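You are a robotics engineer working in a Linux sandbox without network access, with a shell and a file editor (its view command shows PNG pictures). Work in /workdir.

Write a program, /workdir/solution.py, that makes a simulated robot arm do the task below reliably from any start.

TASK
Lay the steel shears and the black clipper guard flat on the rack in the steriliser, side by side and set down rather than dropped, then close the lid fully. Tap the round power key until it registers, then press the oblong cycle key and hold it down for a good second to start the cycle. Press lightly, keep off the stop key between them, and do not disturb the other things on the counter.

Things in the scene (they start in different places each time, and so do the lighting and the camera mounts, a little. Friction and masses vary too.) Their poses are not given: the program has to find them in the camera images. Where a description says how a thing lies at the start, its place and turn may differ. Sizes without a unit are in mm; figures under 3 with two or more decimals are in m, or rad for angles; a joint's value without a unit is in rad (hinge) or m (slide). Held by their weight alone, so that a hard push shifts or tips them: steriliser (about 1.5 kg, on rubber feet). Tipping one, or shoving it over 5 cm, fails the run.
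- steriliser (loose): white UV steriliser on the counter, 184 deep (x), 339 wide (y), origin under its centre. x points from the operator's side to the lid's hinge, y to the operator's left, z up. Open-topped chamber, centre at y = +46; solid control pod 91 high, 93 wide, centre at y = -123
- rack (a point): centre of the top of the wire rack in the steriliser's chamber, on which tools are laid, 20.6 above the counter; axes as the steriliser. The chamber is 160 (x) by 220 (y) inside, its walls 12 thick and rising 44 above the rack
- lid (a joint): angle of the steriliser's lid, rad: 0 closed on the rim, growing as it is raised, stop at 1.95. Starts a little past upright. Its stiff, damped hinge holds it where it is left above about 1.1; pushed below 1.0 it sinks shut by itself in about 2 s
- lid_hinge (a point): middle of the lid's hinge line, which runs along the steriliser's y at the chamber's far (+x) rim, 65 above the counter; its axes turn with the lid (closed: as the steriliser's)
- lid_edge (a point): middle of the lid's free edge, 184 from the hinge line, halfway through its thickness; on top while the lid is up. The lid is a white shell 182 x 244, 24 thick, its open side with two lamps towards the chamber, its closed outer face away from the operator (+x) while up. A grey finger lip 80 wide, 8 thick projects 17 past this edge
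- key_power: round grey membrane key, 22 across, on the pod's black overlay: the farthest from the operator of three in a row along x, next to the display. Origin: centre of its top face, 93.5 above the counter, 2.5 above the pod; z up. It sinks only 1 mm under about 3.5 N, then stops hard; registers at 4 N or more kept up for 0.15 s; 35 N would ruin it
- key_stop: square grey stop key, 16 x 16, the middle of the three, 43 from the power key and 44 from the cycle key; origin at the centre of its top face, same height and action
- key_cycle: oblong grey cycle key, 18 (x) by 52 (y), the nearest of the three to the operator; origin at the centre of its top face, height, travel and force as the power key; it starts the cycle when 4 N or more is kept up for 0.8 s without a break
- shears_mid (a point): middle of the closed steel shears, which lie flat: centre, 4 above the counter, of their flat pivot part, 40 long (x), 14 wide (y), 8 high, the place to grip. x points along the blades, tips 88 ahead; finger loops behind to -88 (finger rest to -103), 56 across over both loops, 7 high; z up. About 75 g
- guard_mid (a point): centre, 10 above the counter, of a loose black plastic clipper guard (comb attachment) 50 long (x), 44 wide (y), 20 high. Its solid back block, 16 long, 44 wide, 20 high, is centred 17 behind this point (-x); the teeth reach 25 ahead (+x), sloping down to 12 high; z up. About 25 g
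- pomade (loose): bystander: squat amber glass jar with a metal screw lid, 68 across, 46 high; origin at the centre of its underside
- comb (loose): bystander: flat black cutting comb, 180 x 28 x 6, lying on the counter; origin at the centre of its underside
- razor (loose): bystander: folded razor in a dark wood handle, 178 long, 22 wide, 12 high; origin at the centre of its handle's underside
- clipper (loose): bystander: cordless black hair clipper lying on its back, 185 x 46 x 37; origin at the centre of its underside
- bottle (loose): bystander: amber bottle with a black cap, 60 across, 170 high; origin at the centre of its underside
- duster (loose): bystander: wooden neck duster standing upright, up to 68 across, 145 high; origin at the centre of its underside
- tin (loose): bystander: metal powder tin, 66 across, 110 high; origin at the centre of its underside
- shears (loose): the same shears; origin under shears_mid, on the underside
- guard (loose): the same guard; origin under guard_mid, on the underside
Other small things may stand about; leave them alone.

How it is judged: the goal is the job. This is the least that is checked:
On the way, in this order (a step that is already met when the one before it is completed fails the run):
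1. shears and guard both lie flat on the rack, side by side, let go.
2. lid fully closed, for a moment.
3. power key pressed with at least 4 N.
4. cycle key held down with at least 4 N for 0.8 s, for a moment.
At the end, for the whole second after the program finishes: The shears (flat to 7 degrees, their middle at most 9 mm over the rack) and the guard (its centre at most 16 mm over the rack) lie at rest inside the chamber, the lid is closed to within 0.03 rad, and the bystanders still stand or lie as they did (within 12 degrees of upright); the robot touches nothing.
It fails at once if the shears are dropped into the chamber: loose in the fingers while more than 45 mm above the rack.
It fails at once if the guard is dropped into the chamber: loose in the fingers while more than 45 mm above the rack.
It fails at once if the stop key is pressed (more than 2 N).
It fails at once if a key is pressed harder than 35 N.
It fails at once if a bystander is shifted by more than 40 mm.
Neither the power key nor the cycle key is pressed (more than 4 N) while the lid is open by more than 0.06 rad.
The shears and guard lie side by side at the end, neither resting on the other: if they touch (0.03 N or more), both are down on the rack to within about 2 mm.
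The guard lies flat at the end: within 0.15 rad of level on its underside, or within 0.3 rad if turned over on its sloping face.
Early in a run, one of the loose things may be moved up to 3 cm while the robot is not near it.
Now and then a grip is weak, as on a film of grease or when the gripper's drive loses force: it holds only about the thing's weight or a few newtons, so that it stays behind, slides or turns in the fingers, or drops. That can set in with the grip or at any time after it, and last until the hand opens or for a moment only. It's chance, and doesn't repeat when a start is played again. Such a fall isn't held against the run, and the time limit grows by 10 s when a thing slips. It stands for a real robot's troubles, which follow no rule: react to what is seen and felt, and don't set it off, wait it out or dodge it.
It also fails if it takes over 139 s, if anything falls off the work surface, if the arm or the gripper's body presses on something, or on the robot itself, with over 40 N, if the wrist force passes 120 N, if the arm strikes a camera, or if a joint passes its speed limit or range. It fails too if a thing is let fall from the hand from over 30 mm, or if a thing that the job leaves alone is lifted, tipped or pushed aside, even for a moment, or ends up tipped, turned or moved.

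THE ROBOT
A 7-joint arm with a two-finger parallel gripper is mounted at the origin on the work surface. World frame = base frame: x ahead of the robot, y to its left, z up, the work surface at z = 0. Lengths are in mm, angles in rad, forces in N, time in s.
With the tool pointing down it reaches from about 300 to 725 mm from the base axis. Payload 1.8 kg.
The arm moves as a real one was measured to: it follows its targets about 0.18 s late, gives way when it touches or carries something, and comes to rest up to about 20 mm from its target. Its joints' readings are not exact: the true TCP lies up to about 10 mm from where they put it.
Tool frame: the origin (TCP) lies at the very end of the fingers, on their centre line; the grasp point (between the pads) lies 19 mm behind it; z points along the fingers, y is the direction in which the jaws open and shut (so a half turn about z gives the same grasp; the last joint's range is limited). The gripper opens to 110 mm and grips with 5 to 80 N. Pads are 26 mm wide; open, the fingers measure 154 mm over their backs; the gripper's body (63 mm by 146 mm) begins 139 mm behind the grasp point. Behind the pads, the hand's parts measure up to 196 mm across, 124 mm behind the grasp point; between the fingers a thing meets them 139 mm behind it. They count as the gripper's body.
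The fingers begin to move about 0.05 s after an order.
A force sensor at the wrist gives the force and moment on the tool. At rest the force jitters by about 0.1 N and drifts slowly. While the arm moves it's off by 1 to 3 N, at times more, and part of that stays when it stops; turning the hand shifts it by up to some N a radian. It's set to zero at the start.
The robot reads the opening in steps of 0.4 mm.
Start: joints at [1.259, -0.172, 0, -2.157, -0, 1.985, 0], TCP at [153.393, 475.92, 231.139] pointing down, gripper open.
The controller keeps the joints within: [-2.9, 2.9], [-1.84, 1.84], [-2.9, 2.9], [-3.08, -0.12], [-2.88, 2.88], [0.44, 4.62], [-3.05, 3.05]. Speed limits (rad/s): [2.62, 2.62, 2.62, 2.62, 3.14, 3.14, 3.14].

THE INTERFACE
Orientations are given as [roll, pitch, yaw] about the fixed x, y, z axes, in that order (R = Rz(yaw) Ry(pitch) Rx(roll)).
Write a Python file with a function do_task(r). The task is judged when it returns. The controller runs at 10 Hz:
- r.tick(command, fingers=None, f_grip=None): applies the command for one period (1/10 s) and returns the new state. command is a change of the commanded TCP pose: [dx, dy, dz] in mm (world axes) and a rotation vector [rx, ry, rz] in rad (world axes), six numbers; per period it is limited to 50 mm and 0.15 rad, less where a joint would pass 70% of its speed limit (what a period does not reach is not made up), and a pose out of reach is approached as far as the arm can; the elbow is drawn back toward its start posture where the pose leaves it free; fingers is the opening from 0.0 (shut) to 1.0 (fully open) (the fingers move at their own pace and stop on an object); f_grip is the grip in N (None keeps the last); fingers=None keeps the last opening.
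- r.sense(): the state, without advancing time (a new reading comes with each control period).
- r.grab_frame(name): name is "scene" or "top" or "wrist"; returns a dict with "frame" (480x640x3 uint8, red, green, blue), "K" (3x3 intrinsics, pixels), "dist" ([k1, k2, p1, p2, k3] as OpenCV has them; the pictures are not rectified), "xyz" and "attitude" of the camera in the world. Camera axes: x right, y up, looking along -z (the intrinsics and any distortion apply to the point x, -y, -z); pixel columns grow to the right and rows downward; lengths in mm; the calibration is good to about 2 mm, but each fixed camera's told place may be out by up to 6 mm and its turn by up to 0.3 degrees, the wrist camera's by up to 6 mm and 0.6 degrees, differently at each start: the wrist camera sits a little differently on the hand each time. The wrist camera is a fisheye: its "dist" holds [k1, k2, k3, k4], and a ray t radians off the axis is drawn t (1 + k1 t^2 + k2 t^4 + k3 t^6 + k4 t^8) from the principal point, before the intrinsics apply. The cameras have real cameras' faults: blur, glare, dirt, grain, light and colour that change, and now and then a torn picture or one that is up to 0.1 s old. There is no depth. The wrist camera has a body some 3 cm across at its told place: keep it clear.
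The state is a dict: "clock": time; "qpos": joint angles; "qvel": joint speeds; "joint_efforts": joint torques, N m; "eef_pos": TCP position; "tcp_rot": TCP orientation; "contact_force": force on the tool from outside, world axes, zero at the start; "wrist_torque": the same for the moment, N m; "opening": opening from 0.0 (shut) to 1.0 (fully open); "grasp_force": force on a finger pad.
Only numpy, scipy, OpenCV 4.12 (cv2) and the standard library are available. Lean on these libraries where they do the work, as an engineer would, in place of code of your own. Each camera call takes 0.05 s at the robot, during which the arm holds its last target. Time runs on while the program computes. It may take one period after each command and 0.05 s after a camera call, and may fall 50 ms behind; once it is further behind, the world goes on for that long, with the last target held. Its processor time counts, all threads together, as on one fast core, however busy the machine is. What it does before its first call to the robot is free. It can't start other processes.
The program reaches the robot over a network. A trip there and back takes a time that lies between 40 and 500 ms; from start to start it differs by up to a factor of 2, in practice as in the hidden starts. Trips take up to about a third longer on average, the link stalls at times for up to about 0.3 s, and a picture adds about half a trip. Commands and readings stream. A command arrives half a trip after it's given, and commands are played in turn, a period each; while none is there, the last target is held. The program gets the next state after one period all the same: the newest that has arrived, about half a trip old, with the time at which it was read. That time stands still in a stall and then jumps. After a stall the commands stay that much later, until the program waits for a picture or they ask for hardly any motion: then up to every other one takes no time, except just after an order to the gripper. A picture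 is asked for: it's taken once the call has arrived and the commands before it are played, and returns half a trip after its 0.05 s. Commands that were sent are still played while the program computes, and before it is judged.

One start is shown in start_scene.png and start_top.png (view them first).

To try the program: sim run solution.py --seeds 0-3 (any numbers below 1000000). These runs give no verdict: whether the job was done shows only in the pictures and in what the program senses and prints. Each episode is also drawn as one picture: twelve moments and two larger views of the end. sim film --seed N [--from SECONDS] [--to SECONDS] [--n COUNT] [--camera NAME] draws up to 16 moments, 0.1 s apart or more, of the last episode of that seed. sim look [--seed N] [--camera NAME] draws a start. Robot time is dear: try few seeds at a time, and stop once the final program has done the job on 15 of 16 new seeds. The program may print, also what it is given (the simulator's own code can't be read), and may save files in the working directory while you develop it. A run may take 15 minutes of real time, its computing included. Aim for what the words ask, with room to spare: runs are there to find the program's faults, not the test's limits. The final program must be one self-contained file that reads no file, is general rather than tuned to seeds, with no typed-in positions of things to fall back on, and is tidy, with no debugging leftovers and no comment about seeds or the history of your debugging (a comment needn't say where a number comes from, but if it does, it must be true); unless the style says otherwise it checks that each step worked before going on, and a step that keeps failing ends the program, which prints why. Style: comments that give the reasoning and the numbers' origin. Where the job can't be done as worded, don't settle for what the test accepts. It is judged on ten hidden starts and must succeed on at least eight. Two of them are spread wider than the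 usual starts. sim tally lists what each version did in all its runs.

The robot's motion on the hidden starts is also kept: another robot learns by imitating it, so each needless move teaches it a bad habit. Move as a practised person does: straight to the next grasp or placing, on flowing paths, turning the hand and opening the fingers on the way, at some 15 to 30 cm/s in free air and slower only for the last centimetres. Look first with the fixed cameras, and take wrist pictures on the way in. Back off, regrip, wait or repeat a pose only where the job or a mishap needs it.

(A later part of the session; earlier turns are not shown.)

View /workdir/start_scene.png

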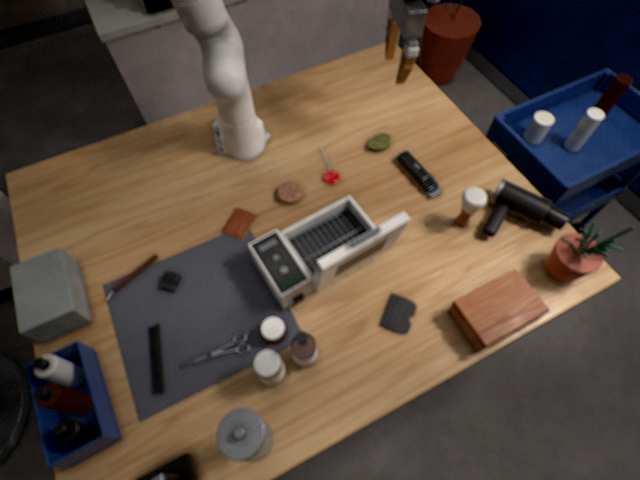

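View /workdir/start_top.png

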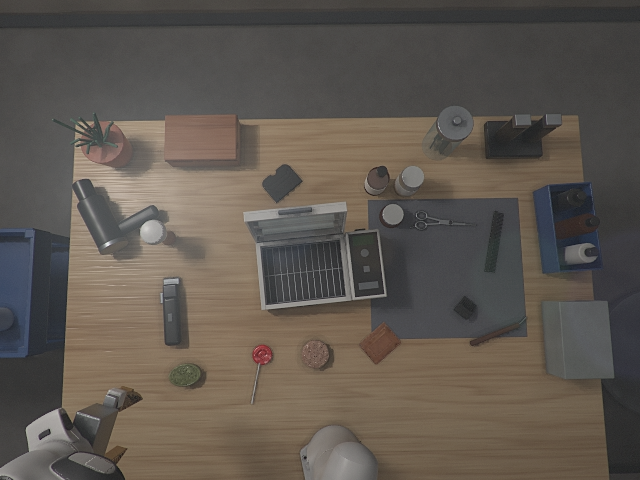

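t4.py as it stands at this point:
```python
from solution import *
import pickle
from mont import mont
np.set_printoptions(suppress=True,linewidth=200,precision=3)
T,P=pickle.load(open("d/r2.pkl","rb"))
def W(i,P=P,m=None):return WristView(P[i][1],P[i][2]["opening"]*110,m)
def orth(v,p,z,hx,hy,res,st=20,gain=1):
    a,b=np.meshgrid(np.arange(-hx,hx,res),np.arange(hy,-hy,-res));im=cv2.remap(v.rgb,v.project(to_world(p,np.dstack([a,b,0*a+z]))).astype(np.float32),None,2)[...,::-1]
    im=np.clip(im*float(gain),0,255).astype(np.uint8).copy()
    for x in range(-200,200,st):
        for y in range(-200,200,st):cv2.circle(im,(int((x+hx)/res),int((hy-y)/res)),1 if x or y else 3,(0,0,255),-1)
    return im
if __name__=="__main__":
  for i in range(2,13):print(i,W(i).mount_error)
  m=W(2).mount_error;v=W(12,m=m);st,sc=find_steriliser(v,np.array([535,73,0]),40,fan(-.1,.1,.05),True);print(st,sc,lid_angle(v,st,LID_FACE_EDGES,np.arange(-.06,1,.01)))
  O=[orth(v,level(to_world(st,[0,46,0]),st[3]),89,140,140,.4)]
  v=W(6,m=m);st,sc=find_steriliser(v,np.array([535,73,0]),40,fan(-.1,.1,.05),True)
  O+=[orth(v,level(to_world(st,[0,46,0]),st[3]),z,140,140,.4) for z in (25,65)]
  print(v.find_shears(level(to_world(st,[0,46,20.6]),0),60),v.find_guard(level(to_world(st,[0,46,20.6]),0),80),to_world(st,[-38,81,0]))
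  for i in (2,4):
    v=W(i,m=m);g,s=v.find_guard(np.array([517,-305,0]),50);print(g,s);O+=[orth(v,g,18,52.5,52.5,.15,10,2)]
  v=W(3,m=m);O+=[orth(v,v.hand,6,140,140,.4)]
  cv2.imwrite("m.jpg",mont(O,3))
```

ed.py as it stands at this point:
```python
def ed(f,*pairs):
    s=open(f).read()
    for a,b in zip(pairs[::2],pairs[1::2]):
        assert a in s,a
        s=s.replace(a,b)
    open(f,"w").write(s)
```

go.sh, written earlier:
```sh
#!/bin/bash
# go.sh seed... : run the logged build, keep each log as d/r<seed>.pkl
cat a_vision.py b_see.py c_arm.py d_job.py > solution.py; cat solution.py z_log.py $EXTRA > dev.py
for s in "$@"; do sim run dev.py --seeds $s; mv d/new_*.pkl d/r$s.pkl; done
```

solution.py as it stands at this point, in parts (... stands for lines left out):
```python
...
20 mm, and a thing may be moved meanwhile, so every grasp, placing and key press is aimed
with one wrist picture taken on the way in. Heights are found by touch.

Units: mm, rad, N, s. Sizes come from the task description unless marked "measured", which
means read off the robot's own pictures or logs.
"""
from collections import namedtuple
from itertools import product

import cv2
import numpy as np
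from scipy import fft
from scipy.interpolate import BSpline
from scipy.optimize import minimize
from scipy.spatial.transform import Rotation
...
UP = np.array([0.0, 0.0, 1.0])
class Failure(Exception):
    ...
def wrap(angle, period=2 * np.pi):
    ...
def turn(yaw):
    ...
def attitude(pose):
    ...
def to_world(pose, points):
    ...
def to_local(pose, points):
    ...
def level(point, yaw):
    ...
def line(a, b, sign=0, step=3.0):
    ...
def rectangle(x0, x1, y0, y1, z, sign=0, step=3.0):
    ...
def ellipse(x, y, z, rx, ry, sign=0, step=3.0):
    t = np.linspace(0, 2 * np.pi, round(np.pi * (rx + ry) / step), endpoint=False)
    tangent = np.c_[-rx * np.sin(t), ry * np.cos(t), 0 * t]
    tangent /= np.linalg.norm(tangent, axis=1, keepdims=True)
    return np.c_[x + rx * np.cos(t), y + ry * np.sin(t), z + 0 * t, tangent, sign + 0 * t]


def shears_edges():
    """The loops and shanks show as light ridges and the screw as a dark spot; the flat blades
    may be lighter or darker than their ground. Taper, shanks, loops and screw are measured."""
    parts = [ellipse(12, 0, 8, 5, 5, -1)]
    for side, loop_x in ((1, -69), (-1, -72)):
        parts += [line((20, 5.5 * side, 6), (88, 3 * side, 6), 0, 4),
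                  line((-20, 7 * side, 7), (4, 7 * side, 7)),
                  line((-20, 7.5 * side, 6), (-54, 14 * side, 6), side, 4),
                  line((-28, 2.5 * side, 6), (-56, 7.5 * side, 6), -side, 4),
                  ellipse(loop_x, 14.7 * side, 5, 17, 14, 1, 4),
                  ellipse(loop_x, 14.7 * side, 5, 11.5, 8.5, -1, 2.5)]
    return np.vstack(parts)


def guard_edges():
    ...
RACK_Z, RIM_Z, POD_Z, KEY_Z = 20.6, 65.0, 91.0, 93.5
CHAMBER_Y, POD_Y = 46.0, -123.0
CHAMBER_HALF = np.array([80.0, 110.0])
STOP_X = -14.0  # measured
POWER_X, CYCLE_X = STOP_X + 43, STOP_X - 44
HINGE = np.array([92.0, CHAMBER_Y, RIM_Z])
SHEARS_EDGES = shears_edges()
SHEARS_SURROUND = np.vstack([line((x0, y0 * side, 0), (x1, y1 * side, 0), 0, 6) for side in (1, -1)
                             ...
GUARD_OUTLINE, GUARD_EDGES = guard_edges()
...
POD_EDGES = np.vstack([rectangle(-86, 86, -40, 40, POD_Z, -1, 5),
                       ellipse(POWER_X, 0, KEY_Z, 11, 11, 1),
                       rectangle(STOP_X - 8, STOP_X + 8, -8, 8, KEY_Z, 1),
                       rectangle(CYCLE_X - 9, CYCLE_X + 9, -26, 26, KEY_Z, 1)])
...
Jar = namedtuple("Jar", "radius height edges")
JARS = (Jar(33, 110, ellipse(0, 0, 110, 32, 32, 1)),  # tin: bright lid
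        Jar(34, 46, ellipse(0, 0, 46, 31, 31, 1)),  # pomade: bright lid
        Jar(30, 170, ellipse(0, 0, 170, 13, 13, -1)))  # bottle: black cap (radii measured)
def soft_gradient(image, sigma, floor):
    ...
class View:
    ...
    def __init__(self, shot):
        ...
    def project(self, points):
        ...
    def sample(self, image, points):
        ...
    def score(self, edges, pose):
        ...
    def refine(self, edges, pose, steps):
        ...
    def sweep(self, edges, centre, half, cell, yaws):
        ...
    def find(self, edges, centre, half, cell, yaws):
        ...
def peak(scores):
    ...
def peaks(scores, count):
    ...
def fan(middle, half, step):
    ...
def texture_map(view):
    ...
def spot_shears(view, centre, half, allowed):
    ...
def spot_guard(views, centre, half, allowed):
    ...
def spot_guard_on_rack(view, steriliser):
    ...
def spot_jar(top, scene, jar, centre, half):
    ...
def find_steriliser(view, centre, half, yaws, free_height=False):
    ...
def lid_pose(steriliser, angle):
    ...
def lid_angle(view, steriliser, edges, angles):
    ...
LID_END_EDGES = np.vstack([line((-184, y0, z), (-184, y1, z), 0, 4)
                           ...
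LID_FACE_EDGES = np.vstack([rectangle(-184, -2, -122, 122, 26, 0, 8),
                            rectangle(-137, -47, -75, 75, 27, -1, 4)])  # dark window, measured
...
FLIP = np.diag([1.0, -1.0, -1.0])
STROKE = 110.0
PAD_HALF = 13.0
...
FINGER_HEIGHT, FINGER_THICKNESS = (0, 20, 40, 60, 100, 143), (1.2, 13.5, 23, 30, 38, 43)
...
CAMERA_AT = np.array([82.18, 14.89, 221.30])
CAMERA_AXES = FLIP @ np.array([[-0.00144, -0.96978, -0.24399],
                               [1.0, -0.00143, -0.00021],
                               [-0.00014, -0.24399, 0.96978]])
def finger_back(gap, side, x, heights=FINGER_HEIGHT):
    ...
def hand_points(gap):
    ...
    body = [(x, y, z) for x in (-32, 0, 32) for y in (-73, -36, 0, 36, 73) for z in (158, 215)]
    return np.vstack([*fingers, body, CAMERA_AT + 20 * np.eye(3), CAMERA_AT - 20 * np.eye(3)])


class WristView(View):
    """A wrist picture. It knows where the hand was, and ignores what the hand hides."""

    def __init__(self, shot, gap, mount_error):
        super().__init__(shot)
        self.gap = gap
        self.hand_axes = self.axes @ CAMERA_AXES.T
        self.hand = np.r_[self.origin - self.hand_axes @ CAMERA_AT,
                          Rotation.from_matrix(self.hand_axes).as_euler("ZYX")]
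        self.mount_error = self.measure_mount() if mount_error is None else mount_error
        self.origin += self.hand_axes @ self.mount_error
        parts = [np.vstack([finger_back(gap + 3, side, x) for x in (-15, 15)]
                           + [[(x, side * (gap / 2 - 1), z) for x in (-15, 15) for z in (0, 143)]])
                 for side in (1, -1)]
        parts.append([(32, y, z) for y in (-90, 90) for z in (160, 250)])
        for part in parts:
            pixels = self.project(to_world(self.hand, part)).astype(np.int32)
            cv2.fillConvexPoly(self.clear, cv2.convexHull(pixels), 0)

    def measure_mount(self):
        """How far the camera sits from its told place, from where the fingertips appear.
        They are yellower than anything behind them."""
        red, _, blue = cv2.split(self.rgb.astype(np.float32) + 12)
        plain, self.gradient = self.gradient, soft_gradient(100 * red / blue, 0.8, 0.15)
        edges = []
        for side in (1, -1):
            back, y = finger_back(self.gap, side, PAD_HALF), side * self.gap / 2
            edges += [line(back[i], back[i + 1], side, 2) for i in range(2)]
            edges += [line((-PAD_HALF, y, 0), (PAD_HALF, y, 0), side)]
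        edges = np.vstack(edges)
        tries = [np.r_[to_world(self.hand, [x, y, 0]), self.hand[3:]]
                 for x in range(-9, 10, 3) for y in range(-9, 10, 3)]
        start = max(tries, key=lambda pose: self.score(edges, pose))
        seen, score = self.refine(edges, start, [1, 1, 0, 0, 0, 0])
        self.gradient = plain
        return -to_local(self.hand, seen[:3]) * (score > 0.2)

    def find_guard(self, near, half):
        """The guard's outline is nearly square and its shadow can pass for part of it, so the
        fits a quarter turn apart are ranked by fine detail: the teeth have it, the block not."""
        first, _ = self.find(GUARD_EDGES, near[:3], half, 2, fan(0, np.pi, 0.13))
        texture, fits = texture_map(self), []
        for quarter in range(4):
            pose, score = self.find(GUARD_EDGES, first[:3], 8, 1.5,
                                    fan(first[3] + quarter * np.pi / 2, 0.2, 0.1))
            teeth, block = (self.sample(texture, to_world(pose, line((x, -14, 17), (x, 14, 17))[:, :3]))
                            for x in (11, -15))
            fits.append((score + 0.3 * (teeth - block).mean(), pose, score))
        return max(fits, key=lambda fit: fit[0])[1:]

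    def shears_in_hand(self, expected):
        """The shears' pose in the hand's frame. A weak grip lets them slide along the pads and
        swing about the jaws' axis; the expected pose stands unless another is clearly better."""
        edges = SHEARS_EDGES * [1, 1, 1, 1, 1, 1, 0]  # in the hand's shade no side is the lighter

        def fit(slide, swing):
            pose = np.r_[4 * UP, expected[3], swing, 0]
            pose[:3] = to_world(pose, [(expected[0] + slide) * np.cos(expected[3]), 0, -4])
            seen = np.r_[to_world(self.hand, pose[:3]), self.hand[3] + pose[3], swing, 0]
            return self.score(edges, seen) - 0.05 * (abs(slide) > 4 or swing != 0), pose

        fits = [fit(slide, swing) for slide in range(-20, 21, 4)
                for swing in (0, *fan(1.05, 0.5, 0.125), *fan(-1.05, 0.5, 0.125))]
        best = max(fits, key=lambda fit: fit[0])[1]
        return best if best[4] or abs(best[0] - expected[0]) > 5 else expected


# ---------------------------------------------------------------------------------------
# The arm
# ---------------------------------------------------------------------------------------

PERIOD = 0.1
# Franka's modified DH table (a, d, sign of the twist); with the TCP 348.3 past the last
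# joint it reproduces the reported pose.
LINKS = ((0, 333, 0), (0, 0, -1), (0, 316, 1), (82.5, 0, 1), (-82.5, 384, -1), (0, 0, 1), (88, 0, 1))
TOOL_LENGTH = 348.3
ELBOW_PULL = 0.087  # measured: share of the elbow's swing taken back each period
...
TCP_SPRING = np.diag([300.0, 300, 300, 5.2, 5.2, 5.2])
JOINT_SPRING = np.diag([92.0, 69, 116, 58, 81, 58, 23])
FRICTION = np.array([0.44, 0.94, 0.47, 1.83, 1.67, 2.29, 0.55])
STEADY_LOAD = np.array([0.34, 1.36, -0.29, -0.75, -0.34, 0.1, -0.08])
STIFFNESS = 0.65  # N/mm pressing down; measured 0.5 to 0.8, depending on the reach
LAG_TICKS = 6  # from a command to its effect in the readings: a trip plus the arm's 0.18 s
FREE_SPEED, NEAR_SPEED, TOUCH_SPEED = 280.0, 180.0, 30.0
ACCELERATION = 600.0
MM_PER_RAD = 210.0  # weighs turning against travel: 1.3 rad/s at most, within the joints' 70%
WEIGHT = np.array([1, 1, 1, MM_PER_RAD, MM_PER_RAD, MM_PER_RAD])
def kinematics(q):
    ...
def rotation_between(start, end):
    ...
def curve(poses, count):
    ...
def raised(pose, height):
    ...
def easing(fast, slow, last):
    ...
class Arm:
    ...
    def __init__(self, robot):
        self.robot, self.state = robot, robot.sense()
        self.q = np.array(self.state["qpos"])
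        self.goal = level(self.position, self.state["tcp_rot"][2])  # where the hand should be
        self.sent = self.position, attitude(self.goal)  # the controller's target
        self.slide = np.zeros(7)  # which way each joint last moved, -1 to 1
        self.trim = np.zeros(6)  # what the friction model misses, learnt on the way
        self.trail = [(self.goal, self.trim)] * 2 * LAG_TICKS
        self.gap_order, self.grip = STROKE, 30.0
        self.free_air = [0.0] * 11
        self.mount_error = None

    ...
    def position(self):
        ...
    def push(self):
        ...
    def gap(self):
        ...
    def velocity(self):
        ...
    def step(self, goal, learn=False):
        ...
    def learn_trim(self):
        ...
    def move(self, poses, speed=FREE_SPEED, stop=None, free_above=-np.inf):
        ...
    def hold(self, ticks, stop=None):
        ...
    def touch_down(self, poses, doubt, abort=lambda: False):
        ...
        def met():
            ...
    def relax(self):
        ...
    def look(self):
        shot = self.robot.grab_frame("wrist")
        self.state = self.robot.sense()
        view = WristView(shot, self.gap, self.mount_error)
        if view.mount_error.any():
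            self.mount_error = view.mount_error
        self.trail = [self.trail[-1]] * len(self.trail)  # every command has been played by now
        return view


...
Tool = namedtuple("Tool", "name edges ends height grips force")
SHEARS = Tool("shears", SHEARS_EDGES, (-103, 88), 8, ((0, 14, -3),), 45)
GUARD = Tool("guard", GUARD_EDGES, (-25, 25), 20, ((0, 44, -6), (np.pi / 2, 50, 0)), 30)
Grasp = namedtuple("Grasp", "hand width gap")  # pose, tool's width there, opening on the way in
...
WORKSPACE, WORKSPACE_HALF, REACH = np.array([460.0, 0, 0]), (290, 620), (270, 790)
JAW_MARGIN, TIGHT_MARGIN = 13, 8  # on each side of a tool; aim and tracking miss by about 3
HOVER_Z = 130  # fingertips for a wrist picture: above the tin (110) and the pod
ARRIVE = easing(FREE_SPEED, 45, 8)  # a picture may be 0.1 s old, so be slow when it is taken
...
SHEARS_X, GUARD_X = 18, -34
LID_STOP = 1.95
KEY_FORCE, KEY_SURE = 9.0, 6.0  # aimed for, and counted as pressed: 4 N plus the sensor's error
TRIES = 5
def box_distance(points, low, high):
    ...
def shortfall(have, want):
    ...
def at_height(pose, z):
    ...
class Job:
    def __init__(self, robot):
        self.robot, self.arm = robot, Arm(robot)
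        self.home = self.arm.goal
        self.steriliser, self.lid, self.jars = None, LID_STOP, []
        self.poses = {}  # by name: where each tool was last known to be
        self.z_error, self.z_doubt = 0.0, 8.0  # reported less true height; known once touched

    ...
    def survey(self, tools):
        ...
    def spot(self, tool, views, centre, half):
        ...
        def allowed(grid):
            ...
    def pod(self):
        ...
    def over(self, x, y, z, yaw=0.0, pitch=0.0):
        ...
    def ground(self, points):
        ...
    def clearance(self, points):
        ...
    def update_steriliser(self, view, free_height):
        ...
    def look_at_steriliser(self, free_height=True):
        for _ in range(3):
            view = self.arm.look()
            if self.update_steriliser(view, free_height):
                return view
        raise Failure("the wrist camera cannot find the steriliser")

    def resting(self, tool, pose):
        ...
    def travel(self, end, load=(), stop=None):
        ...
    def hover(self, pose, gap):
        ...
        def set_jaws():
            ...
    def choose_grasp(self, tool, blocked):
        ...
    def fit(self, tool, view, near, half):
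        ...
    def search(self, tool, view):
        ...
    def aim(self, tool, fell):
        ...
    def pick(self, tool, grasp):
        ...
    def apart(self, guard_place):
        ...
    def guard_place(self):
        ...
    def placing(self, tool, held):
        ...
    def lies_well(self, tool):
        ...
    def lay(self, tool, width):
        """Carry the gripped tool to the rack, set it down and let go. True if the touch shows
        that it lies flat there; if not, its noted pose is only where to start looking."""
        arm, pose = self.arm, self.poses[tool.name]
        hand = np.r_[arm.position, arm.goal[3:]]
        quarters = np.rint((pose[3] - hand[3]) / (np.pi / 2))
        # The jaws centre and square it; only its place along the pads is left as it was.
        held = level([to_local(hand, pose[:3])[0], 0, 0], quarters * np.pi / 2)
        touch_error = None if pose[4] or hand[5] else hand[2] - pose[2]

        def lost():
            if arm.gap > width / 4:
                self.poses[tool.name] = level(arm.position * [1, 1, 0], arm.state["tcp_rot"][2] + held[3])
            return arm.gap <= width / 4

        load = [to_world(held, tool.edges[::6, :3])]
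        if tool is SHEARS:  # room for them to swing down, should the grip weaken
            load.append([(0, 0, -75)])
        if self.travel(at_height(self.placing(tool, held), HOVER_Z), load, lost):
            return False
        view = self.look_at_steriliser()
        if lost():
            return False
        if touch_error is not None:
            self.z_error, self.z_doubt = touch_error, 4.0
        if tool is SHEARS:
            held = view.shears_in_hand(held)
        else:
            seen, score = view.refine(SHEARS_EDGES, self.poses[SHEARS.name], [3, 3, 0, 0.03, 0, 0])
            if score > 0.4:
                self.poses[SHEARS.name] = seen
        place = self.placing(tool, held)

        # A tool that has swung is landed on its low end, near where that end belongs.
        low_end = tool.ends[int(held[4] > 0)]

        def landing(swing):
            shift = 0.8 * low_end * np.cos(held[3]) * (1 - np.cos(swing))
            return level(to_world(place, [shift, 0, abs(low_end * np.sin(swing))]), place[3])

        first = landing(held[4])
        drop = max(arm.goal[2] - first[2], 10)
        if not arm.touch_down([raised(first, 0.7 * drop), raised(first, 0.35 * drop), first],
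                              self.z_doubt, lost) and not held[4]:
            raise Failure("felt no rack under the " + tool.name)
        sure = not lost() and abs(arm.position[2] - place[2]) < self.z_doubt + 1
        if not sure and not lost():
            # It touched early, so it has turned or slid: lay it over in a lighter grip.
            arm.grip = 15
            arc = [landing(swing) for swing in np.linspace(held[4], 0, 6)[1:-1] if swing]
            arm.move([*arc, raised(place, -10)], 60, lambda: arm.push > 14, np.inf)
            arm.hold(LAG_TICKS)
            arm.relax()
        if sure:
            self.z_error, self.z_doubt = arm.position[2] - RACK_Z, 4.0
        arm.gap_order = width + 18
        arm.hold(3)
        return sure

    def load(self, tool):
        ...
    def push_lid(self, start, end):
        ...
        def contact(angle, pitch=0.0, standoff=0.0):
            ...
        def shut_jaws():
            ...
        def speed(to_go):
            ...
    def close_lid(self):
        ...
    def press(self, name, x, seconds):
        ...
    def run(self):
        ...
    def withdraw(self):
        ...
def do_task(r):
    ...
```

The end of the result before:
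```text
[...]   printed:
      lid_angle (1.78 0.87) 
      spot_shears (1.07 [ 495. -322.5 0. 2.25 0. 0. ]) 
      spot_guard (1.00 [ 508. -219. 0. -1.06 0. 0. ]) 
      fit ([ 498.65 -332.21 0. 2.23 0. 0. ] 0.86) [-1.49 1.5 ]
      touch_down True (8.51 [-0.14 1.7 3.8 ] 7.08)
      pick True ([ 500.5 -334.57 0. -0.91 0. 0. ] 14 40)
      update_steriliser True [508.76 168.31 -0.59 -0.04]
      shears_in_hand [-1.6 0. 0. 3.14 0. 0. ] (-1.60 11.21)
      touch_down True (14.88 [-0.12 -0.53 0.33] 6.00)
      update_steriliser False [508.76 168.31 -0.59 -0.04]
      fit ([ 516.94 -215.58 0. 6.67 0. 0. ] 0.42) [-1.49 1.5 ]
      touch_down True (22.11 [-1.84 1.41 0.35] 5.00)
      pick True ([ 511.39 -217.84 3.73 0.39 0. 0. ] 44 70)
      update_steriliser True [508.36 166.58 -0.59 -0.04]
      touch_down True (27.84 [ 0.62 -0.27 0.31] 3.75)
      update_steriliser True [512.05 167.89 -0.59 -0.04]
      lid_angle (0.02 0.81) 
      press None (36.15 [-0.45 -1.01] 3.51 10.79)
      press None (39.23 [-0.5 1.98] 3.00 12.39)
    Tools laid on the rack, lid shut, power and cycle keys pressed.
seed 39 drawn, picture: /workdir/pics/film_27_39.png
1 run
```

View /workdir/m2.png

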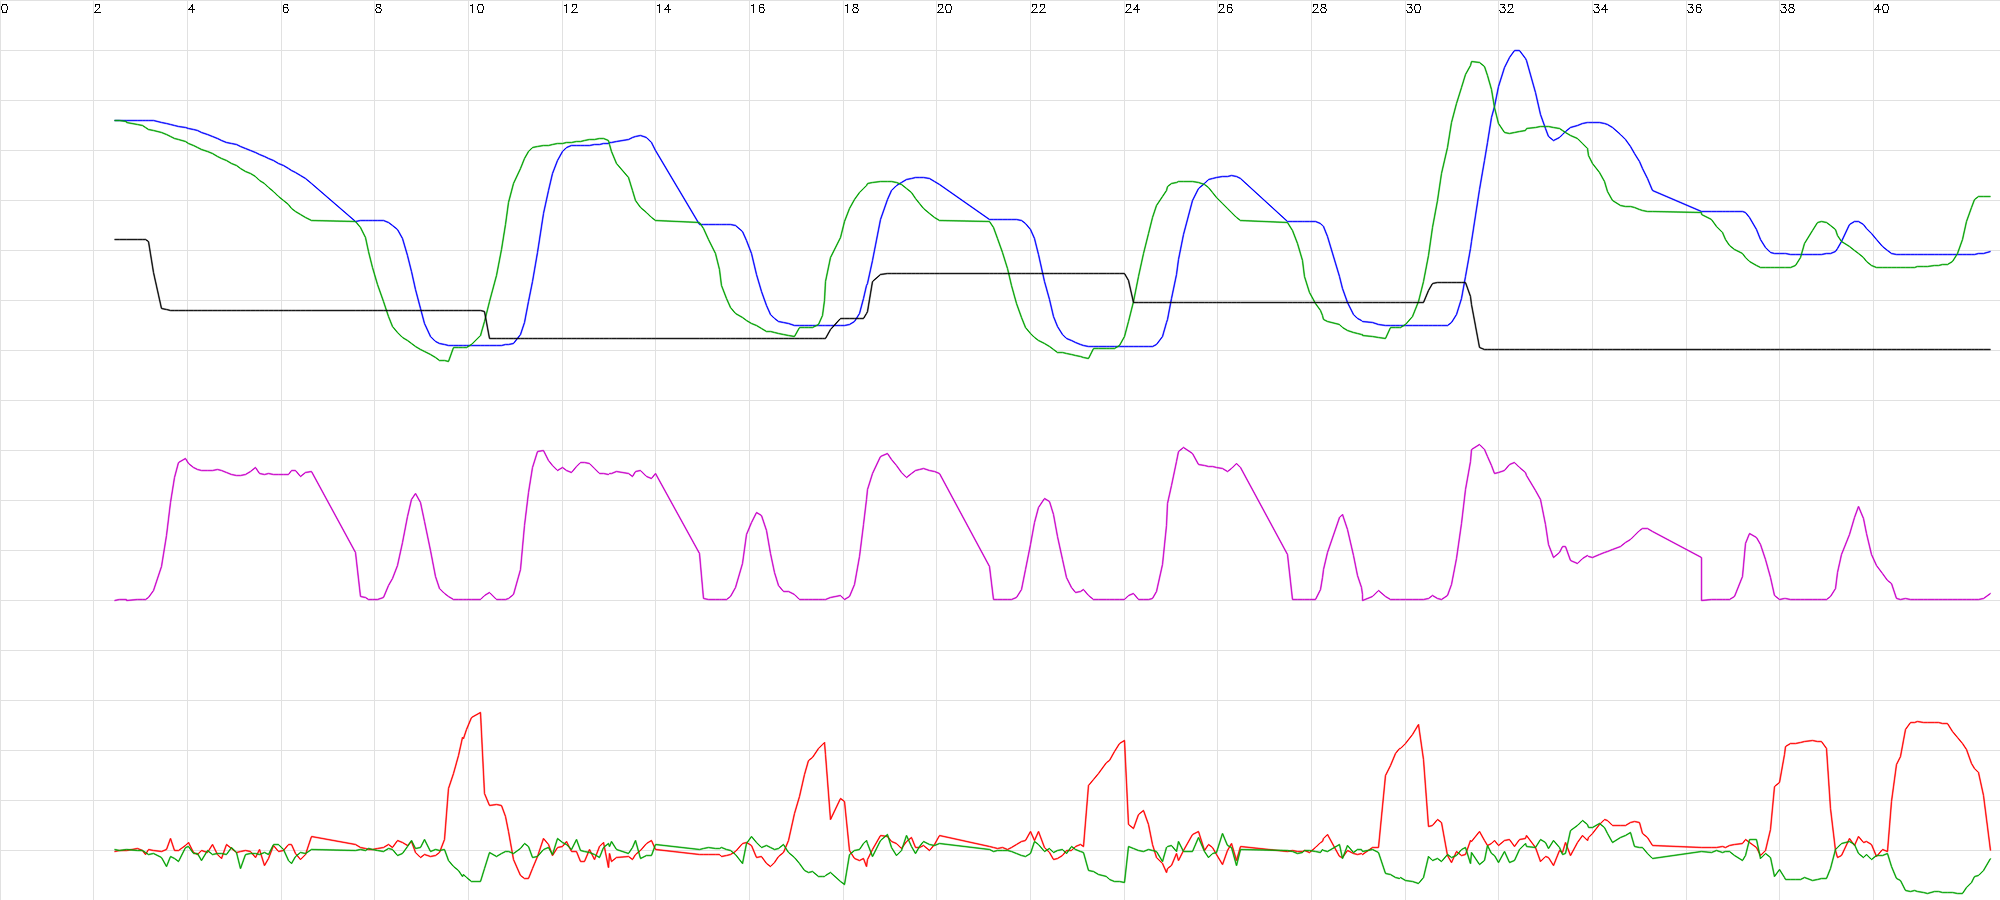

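```bash
cd /workdir; cat > t5.py <<'E'
from t4 import *
import sys
O=[]
for n in sys.argv[1:]:
    T,P=pickle.load(open(f"d/r{n}.pkl","rb"))
    V=[W(i,P) for i in range(2,len(P)) if P[i][0]=="wrist"];print(n,*[v.mount_error[:2].round(1) for v in V])
    if n==sys.argv[1]:
      for v in V[:4]:
        r,_,b=cv2.split(v.rgb.astype(np.float32)+12)
        for im in (v.rgb[...,::-1]*(.8+.8*v.clear[...,None]),np.dstack([100*r/b]*3)):O.append(cv2.resize(im.clip(0,255).astype(np.uint8)[150:330,250:430],None,fx=3,fy=3,interpolation=2))
cv2.imwrite("m.jpg",mont(O,4))
E
python3 t5.py 28 2 4 12 17 21 39
```

View /workdir/m.jpg

```text
28 [-4.9 -6.5] [-3.8 -3.2] [ 0. -0.] [-4.2 -3.4] [-4.5 -3.5] [-4.2 -3.4]
2 [ 3.9 -0.1] [4.1 1.2] [ 4.1 -0.2] [3.5 0.1] [ 3.6 -0.1] [ 3.6 -0.1] [ 3.6 -0.1] [3.7 0.2] [3.7 0.1] [4.2 0.3] [3.5 0. ]
4 [-1.9 -0.8] [-2.2 -0.2] [-2.  -0.6] [-2.2 -0.2] [-2.4 -0.6] [-2.4 -0.6]
12 [-0.8 -1.7] [-0.3 -0.6] [-0.4 -0.8] [-0.8 -1.3] [-1.  -1.4]
17 [-1.7 -1.6] [-1.7 -0.7] [-1.1 -0.9] [-2.5 -0.3] [-1.9 -1.5] [-2.  -1.4]
21 [-1.2  0.1] [-0.9  0.5] [-1.2 -0.1] [-1.4  0.8] [-1.3  0.4]
39 [-1.5  1.5] [-1.2  2.8] [-1.4  2.1] [-1.6  2.5] [-1.7  1.9]
```

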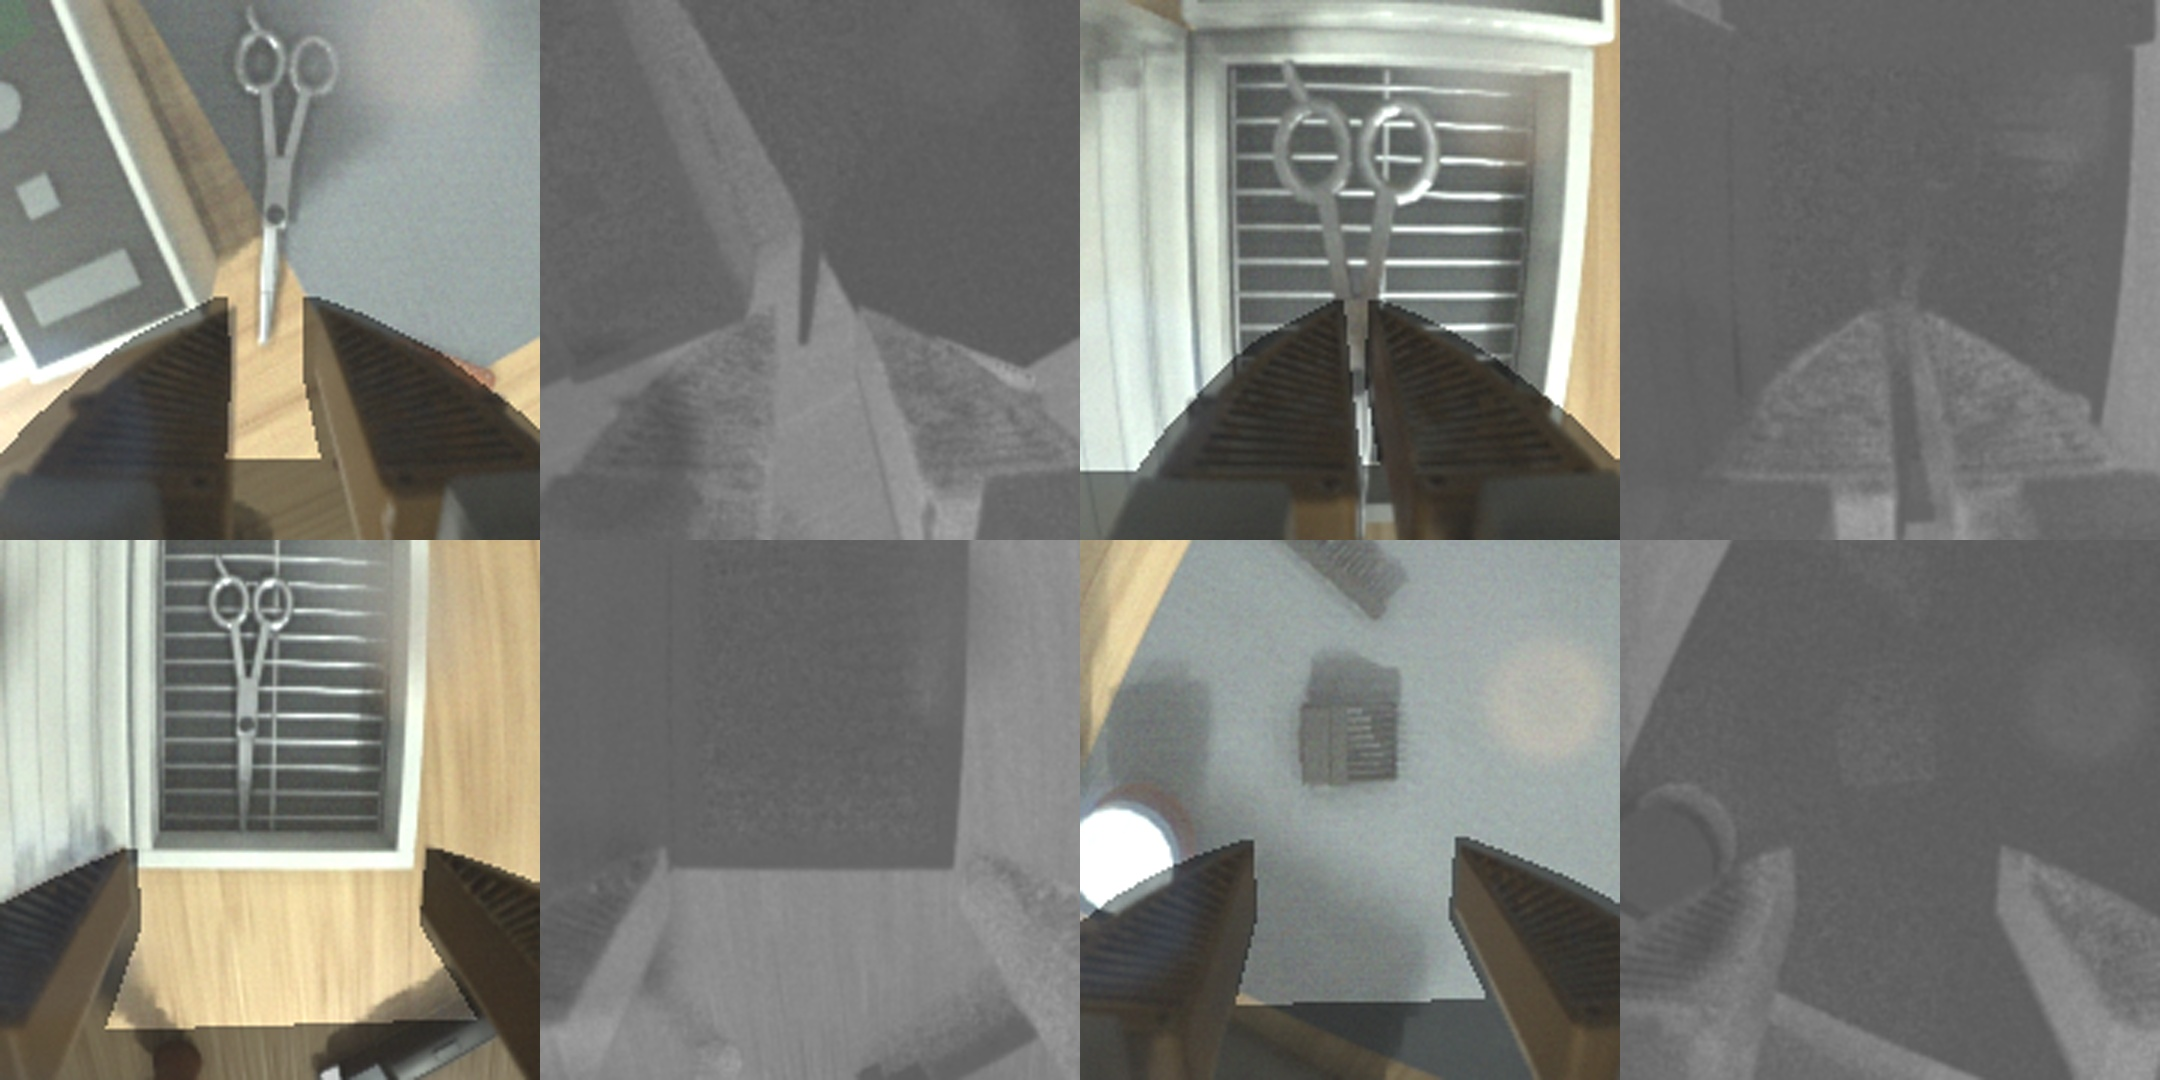

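```bash
cd /workdir; python3 - <<'E'
from ed import ed
s=open("b_see.py").read()
i=s.index("    def measure_mount");j=s.index("    def find_guard")
s=s[:i]+'''    def measure_mount(self):
        """How far the camera sits from its told place, from where the fingertips appear, and
        the weight this deserves. They are yellower than grey ground; against wood only their
        brightness sets them off."""
        red, _, blue = cv2.split(self.rgb.astype(np.float32) + 12)
        yellow = copy(self)
        yellow.gradient = soft_gradient(100 * red / blue, 0.8, 0.08)
        edges = []
        for side in (1, -1):
            back, y = finger_back(self.gap, side, PAD_HALF), side * self.gap / 2
            edges += [line(back[i], back[i + 1], side, 2) for i in range(2)]
            edges += [line((-PAD_HALF, y, 0), (PAD_HALF, y, 0), side, 2)]
        edges = np.vstack(edges)

        def misfit(shift):
            pose = np.r_[to_world(self.hand, [*shift, 0]), self.hand[3:]]
            return -yellow.score(edges, pose) - 0.5 * self.score(unsigned(edges), pose)

        start = np.array(min(product(range(-8, 9, 2), repeat=2), key=misfit))
        best = minimize(misfit, start, method="Nelder-Mead",
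                        options=dict(initial_simplex=start + [[0, 0], [1, 0], [0, 1]], xatol=0.1, fatol=0.01))
        return -np.r_[best.x, 0], best.fun ** 4

'''+s[j:]
i=s.index("    def shears_in_hand")
s=s[:i]+'''    def shears_in_hand(self, expected):
        """The shears' pose in the hand's frame. A weak grip lets them slide along the pads and
        swing loops down; the expected pose stands unless another fits far better. Only their
        lengthwise edges count, since the rack's wires behind them run across."""
        edges = unsigned(SHEARS_EDGES[np.abs(SHEARS_EDGES[:, 3]) > 0.5])

        def fit(slide, swing):
            pose = np.r_[4 * UP, expected[3], swing, 0]
            pose[:3] = to_world(pose, [(expected[0] + slide) * np.cos(expected[3]), 0, -4])
            placed = np.c_[to_world(pose, edges[:, :3]), edges[:, 3:6] @ attitude(pose).T, edges[:, 6]]
            return max(self.score(placed, self.hand + [0, 0, 0, skew, 0, 0])
                       for skew in (-0.02, 0, 0.02)), pose

        as_gripped = max(fit(slide, 0)[0] for slide in (-3, 0, 3))
        if as_gripped > 0.2:
            return expected
        score, pose = max((fit(slide, swing) for slide in range(-15, 16, 5)
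                           for swing in np.arange(0, -1.6, -0.15)), key=lambda fit: fit[0])
        return pose if score > 1.6 * max(as_gripped, 0.03) else expected
'''
open("b_see.py","w").write(s)
ed("b_see.py","gap, mount_error)","gap, mounts)","        self.mount_error = self.measure_mount() if mount_error is None else mount_error\n","""        mounts.append(self.measure_mount())  # the mount stays put, so all pictures add to it
        errors, weights = zip(*mounts)
        self.mount_error = np.average(errors, axis=0, weights=weights)
""")
ed("a_vision.py","from itertools","from copy import copy\nfrom itertools","def shears_edges","def unsigned(edges):\n    return edges * [1, 1, 1, 1, 1, 1, 0]\n\n\ndef shears_edges")
ed("c_arm.py","self.mount_error = None","self.mounts = []","""        view = WristView(shot, self.gap, self.mount_error)
        if view.mount_error.any():
            self.mount_error = view.mount_error
""","","        return view","        return WristView(shot, self.gap, self.mounts)")
ed("d_job.py","        self.z_error, self.z_doubt = 0.0, 8.0  # reported less true height; known once touched","        # Height reported with the fingertips on the counter: measured 3 to 5, then learnt by touch.\n        self.z_error, self.z_doubt = 4.0, 6.0",", 4.0\n",", 2.5\n","self.z_doubt + 1\n","self.z_doubt + 2\n")
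E
sed -i 's/110,m)/110,[])/' t4.py; ./go.sh; python3 t5.py 28 2 4 12 17 21 39
sed 's/^        if as_gripped > 0.2:/        if print(round(as_gripped,2),end=" "):/; s/^        return pose if score > 1.6.*/        return round(score,2),pose/' solution.py > s2.py; python3 - <<'E'
from s2 import *
import pickle,time
np.set_printoptions(suppress=True,precision=2)
for n,x,y in ((28,-1.15,1),(2,1,1),(4,4.09,0),(12,3.36,0),(17,-1.75,1),(21,3.87,0),(39,-1.6,1)):
    T,P=pickle.load(open(f"d/r{n}.pkl","rb"));m=[]
    for i in (2,3):t=time.process_time();v=WristView(P[i][1],P[i][2]["opening"]*110,m)
    t1=time.process_time();print(v.shears_in_hand(level([x,0,0],y*np.pi)),n,t1-t,time.process_time()-t1)
E
```

```text
28 [-4.6 -4.6] [-3.4 -3.1] [-3.9 -3. ] [-3.9 -3.2] [-4.6 -3.3] [-4.2 -4.1]
2 [ 3.3 -0.5] [4.5 1.2] [ 4.5 -0. ] [3.2 0.2] [3.3 0.1] [3.3 0. ] [ 3.5 -0.5] [4.1 0.2] [3.7 0.2] [4.2 0.4] [3.7 0.4]
4 [-2.1 -1.6] [-1.4 -0.2] [-1.9 -0.7] [-1.4  0.3] [-2.   0.5] [-1.3 -0.6]
12 [-1.6 -1.5] [ 0.9 -0.6] [-0.4 -1.4] [-1.7 -1.3] [-1.5 -1.9]
17 [-2.2 -1.5] [-1.7 -0.7] [-1.7 -1.2] [-2.2 -0.2] [-1.2 -0.5] [-1.4 -0.9]
21 [-1.4  0.3] [-0.9  0.4] [-1.4 -0. ] [-1.1  0.9] [-0.8  1.1]
39 [-1.6  1.6] [-1.2  2.8] [-1.8  1.9] [-1.   1.5] [-0.8  2.1]
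0.36 (0.36, array([-1.15,  0.  ,  0.  ,  3.14,  0.  ,  0.  ])) 28 0.027743352 0.02343315800000001
0.3 (0.27, array([ 4.55, -0.  , -1.59,  3.14, -0.3 ,  0.  ])) 2 0.02341494799999999 0.023659488000000062
0.2 (0.2, array([4.09, 0.  , 0.  , 0.  , 0.  , 0.  ])) 4 0.02293321700000006 0.023529028000000007
0.39 (0.39, array([3.36, 0.  , 0.  , 0.  , 0.  , 0.  ])) 12 0.02387331700000006 0.022835917999999955
0.23 (0.31, array([-6.75,  0.  ,  0.  ,  3.14,  0.  ,  0.  ])) 17 0.02217872700000001 0.02270371800000004
0.25 (0.25, array([3.87, 0.  , 0.  , 0.  , 0.  , 0.  ])) 21 0.022153507000000072 0.02264303699999992
0.43 (0.43, array([-1.6 ,  0.  ,  0.  ,  3.14,  0.  ,  0.  ])) 39 0.021813596999999962 0.022651726999999955
```

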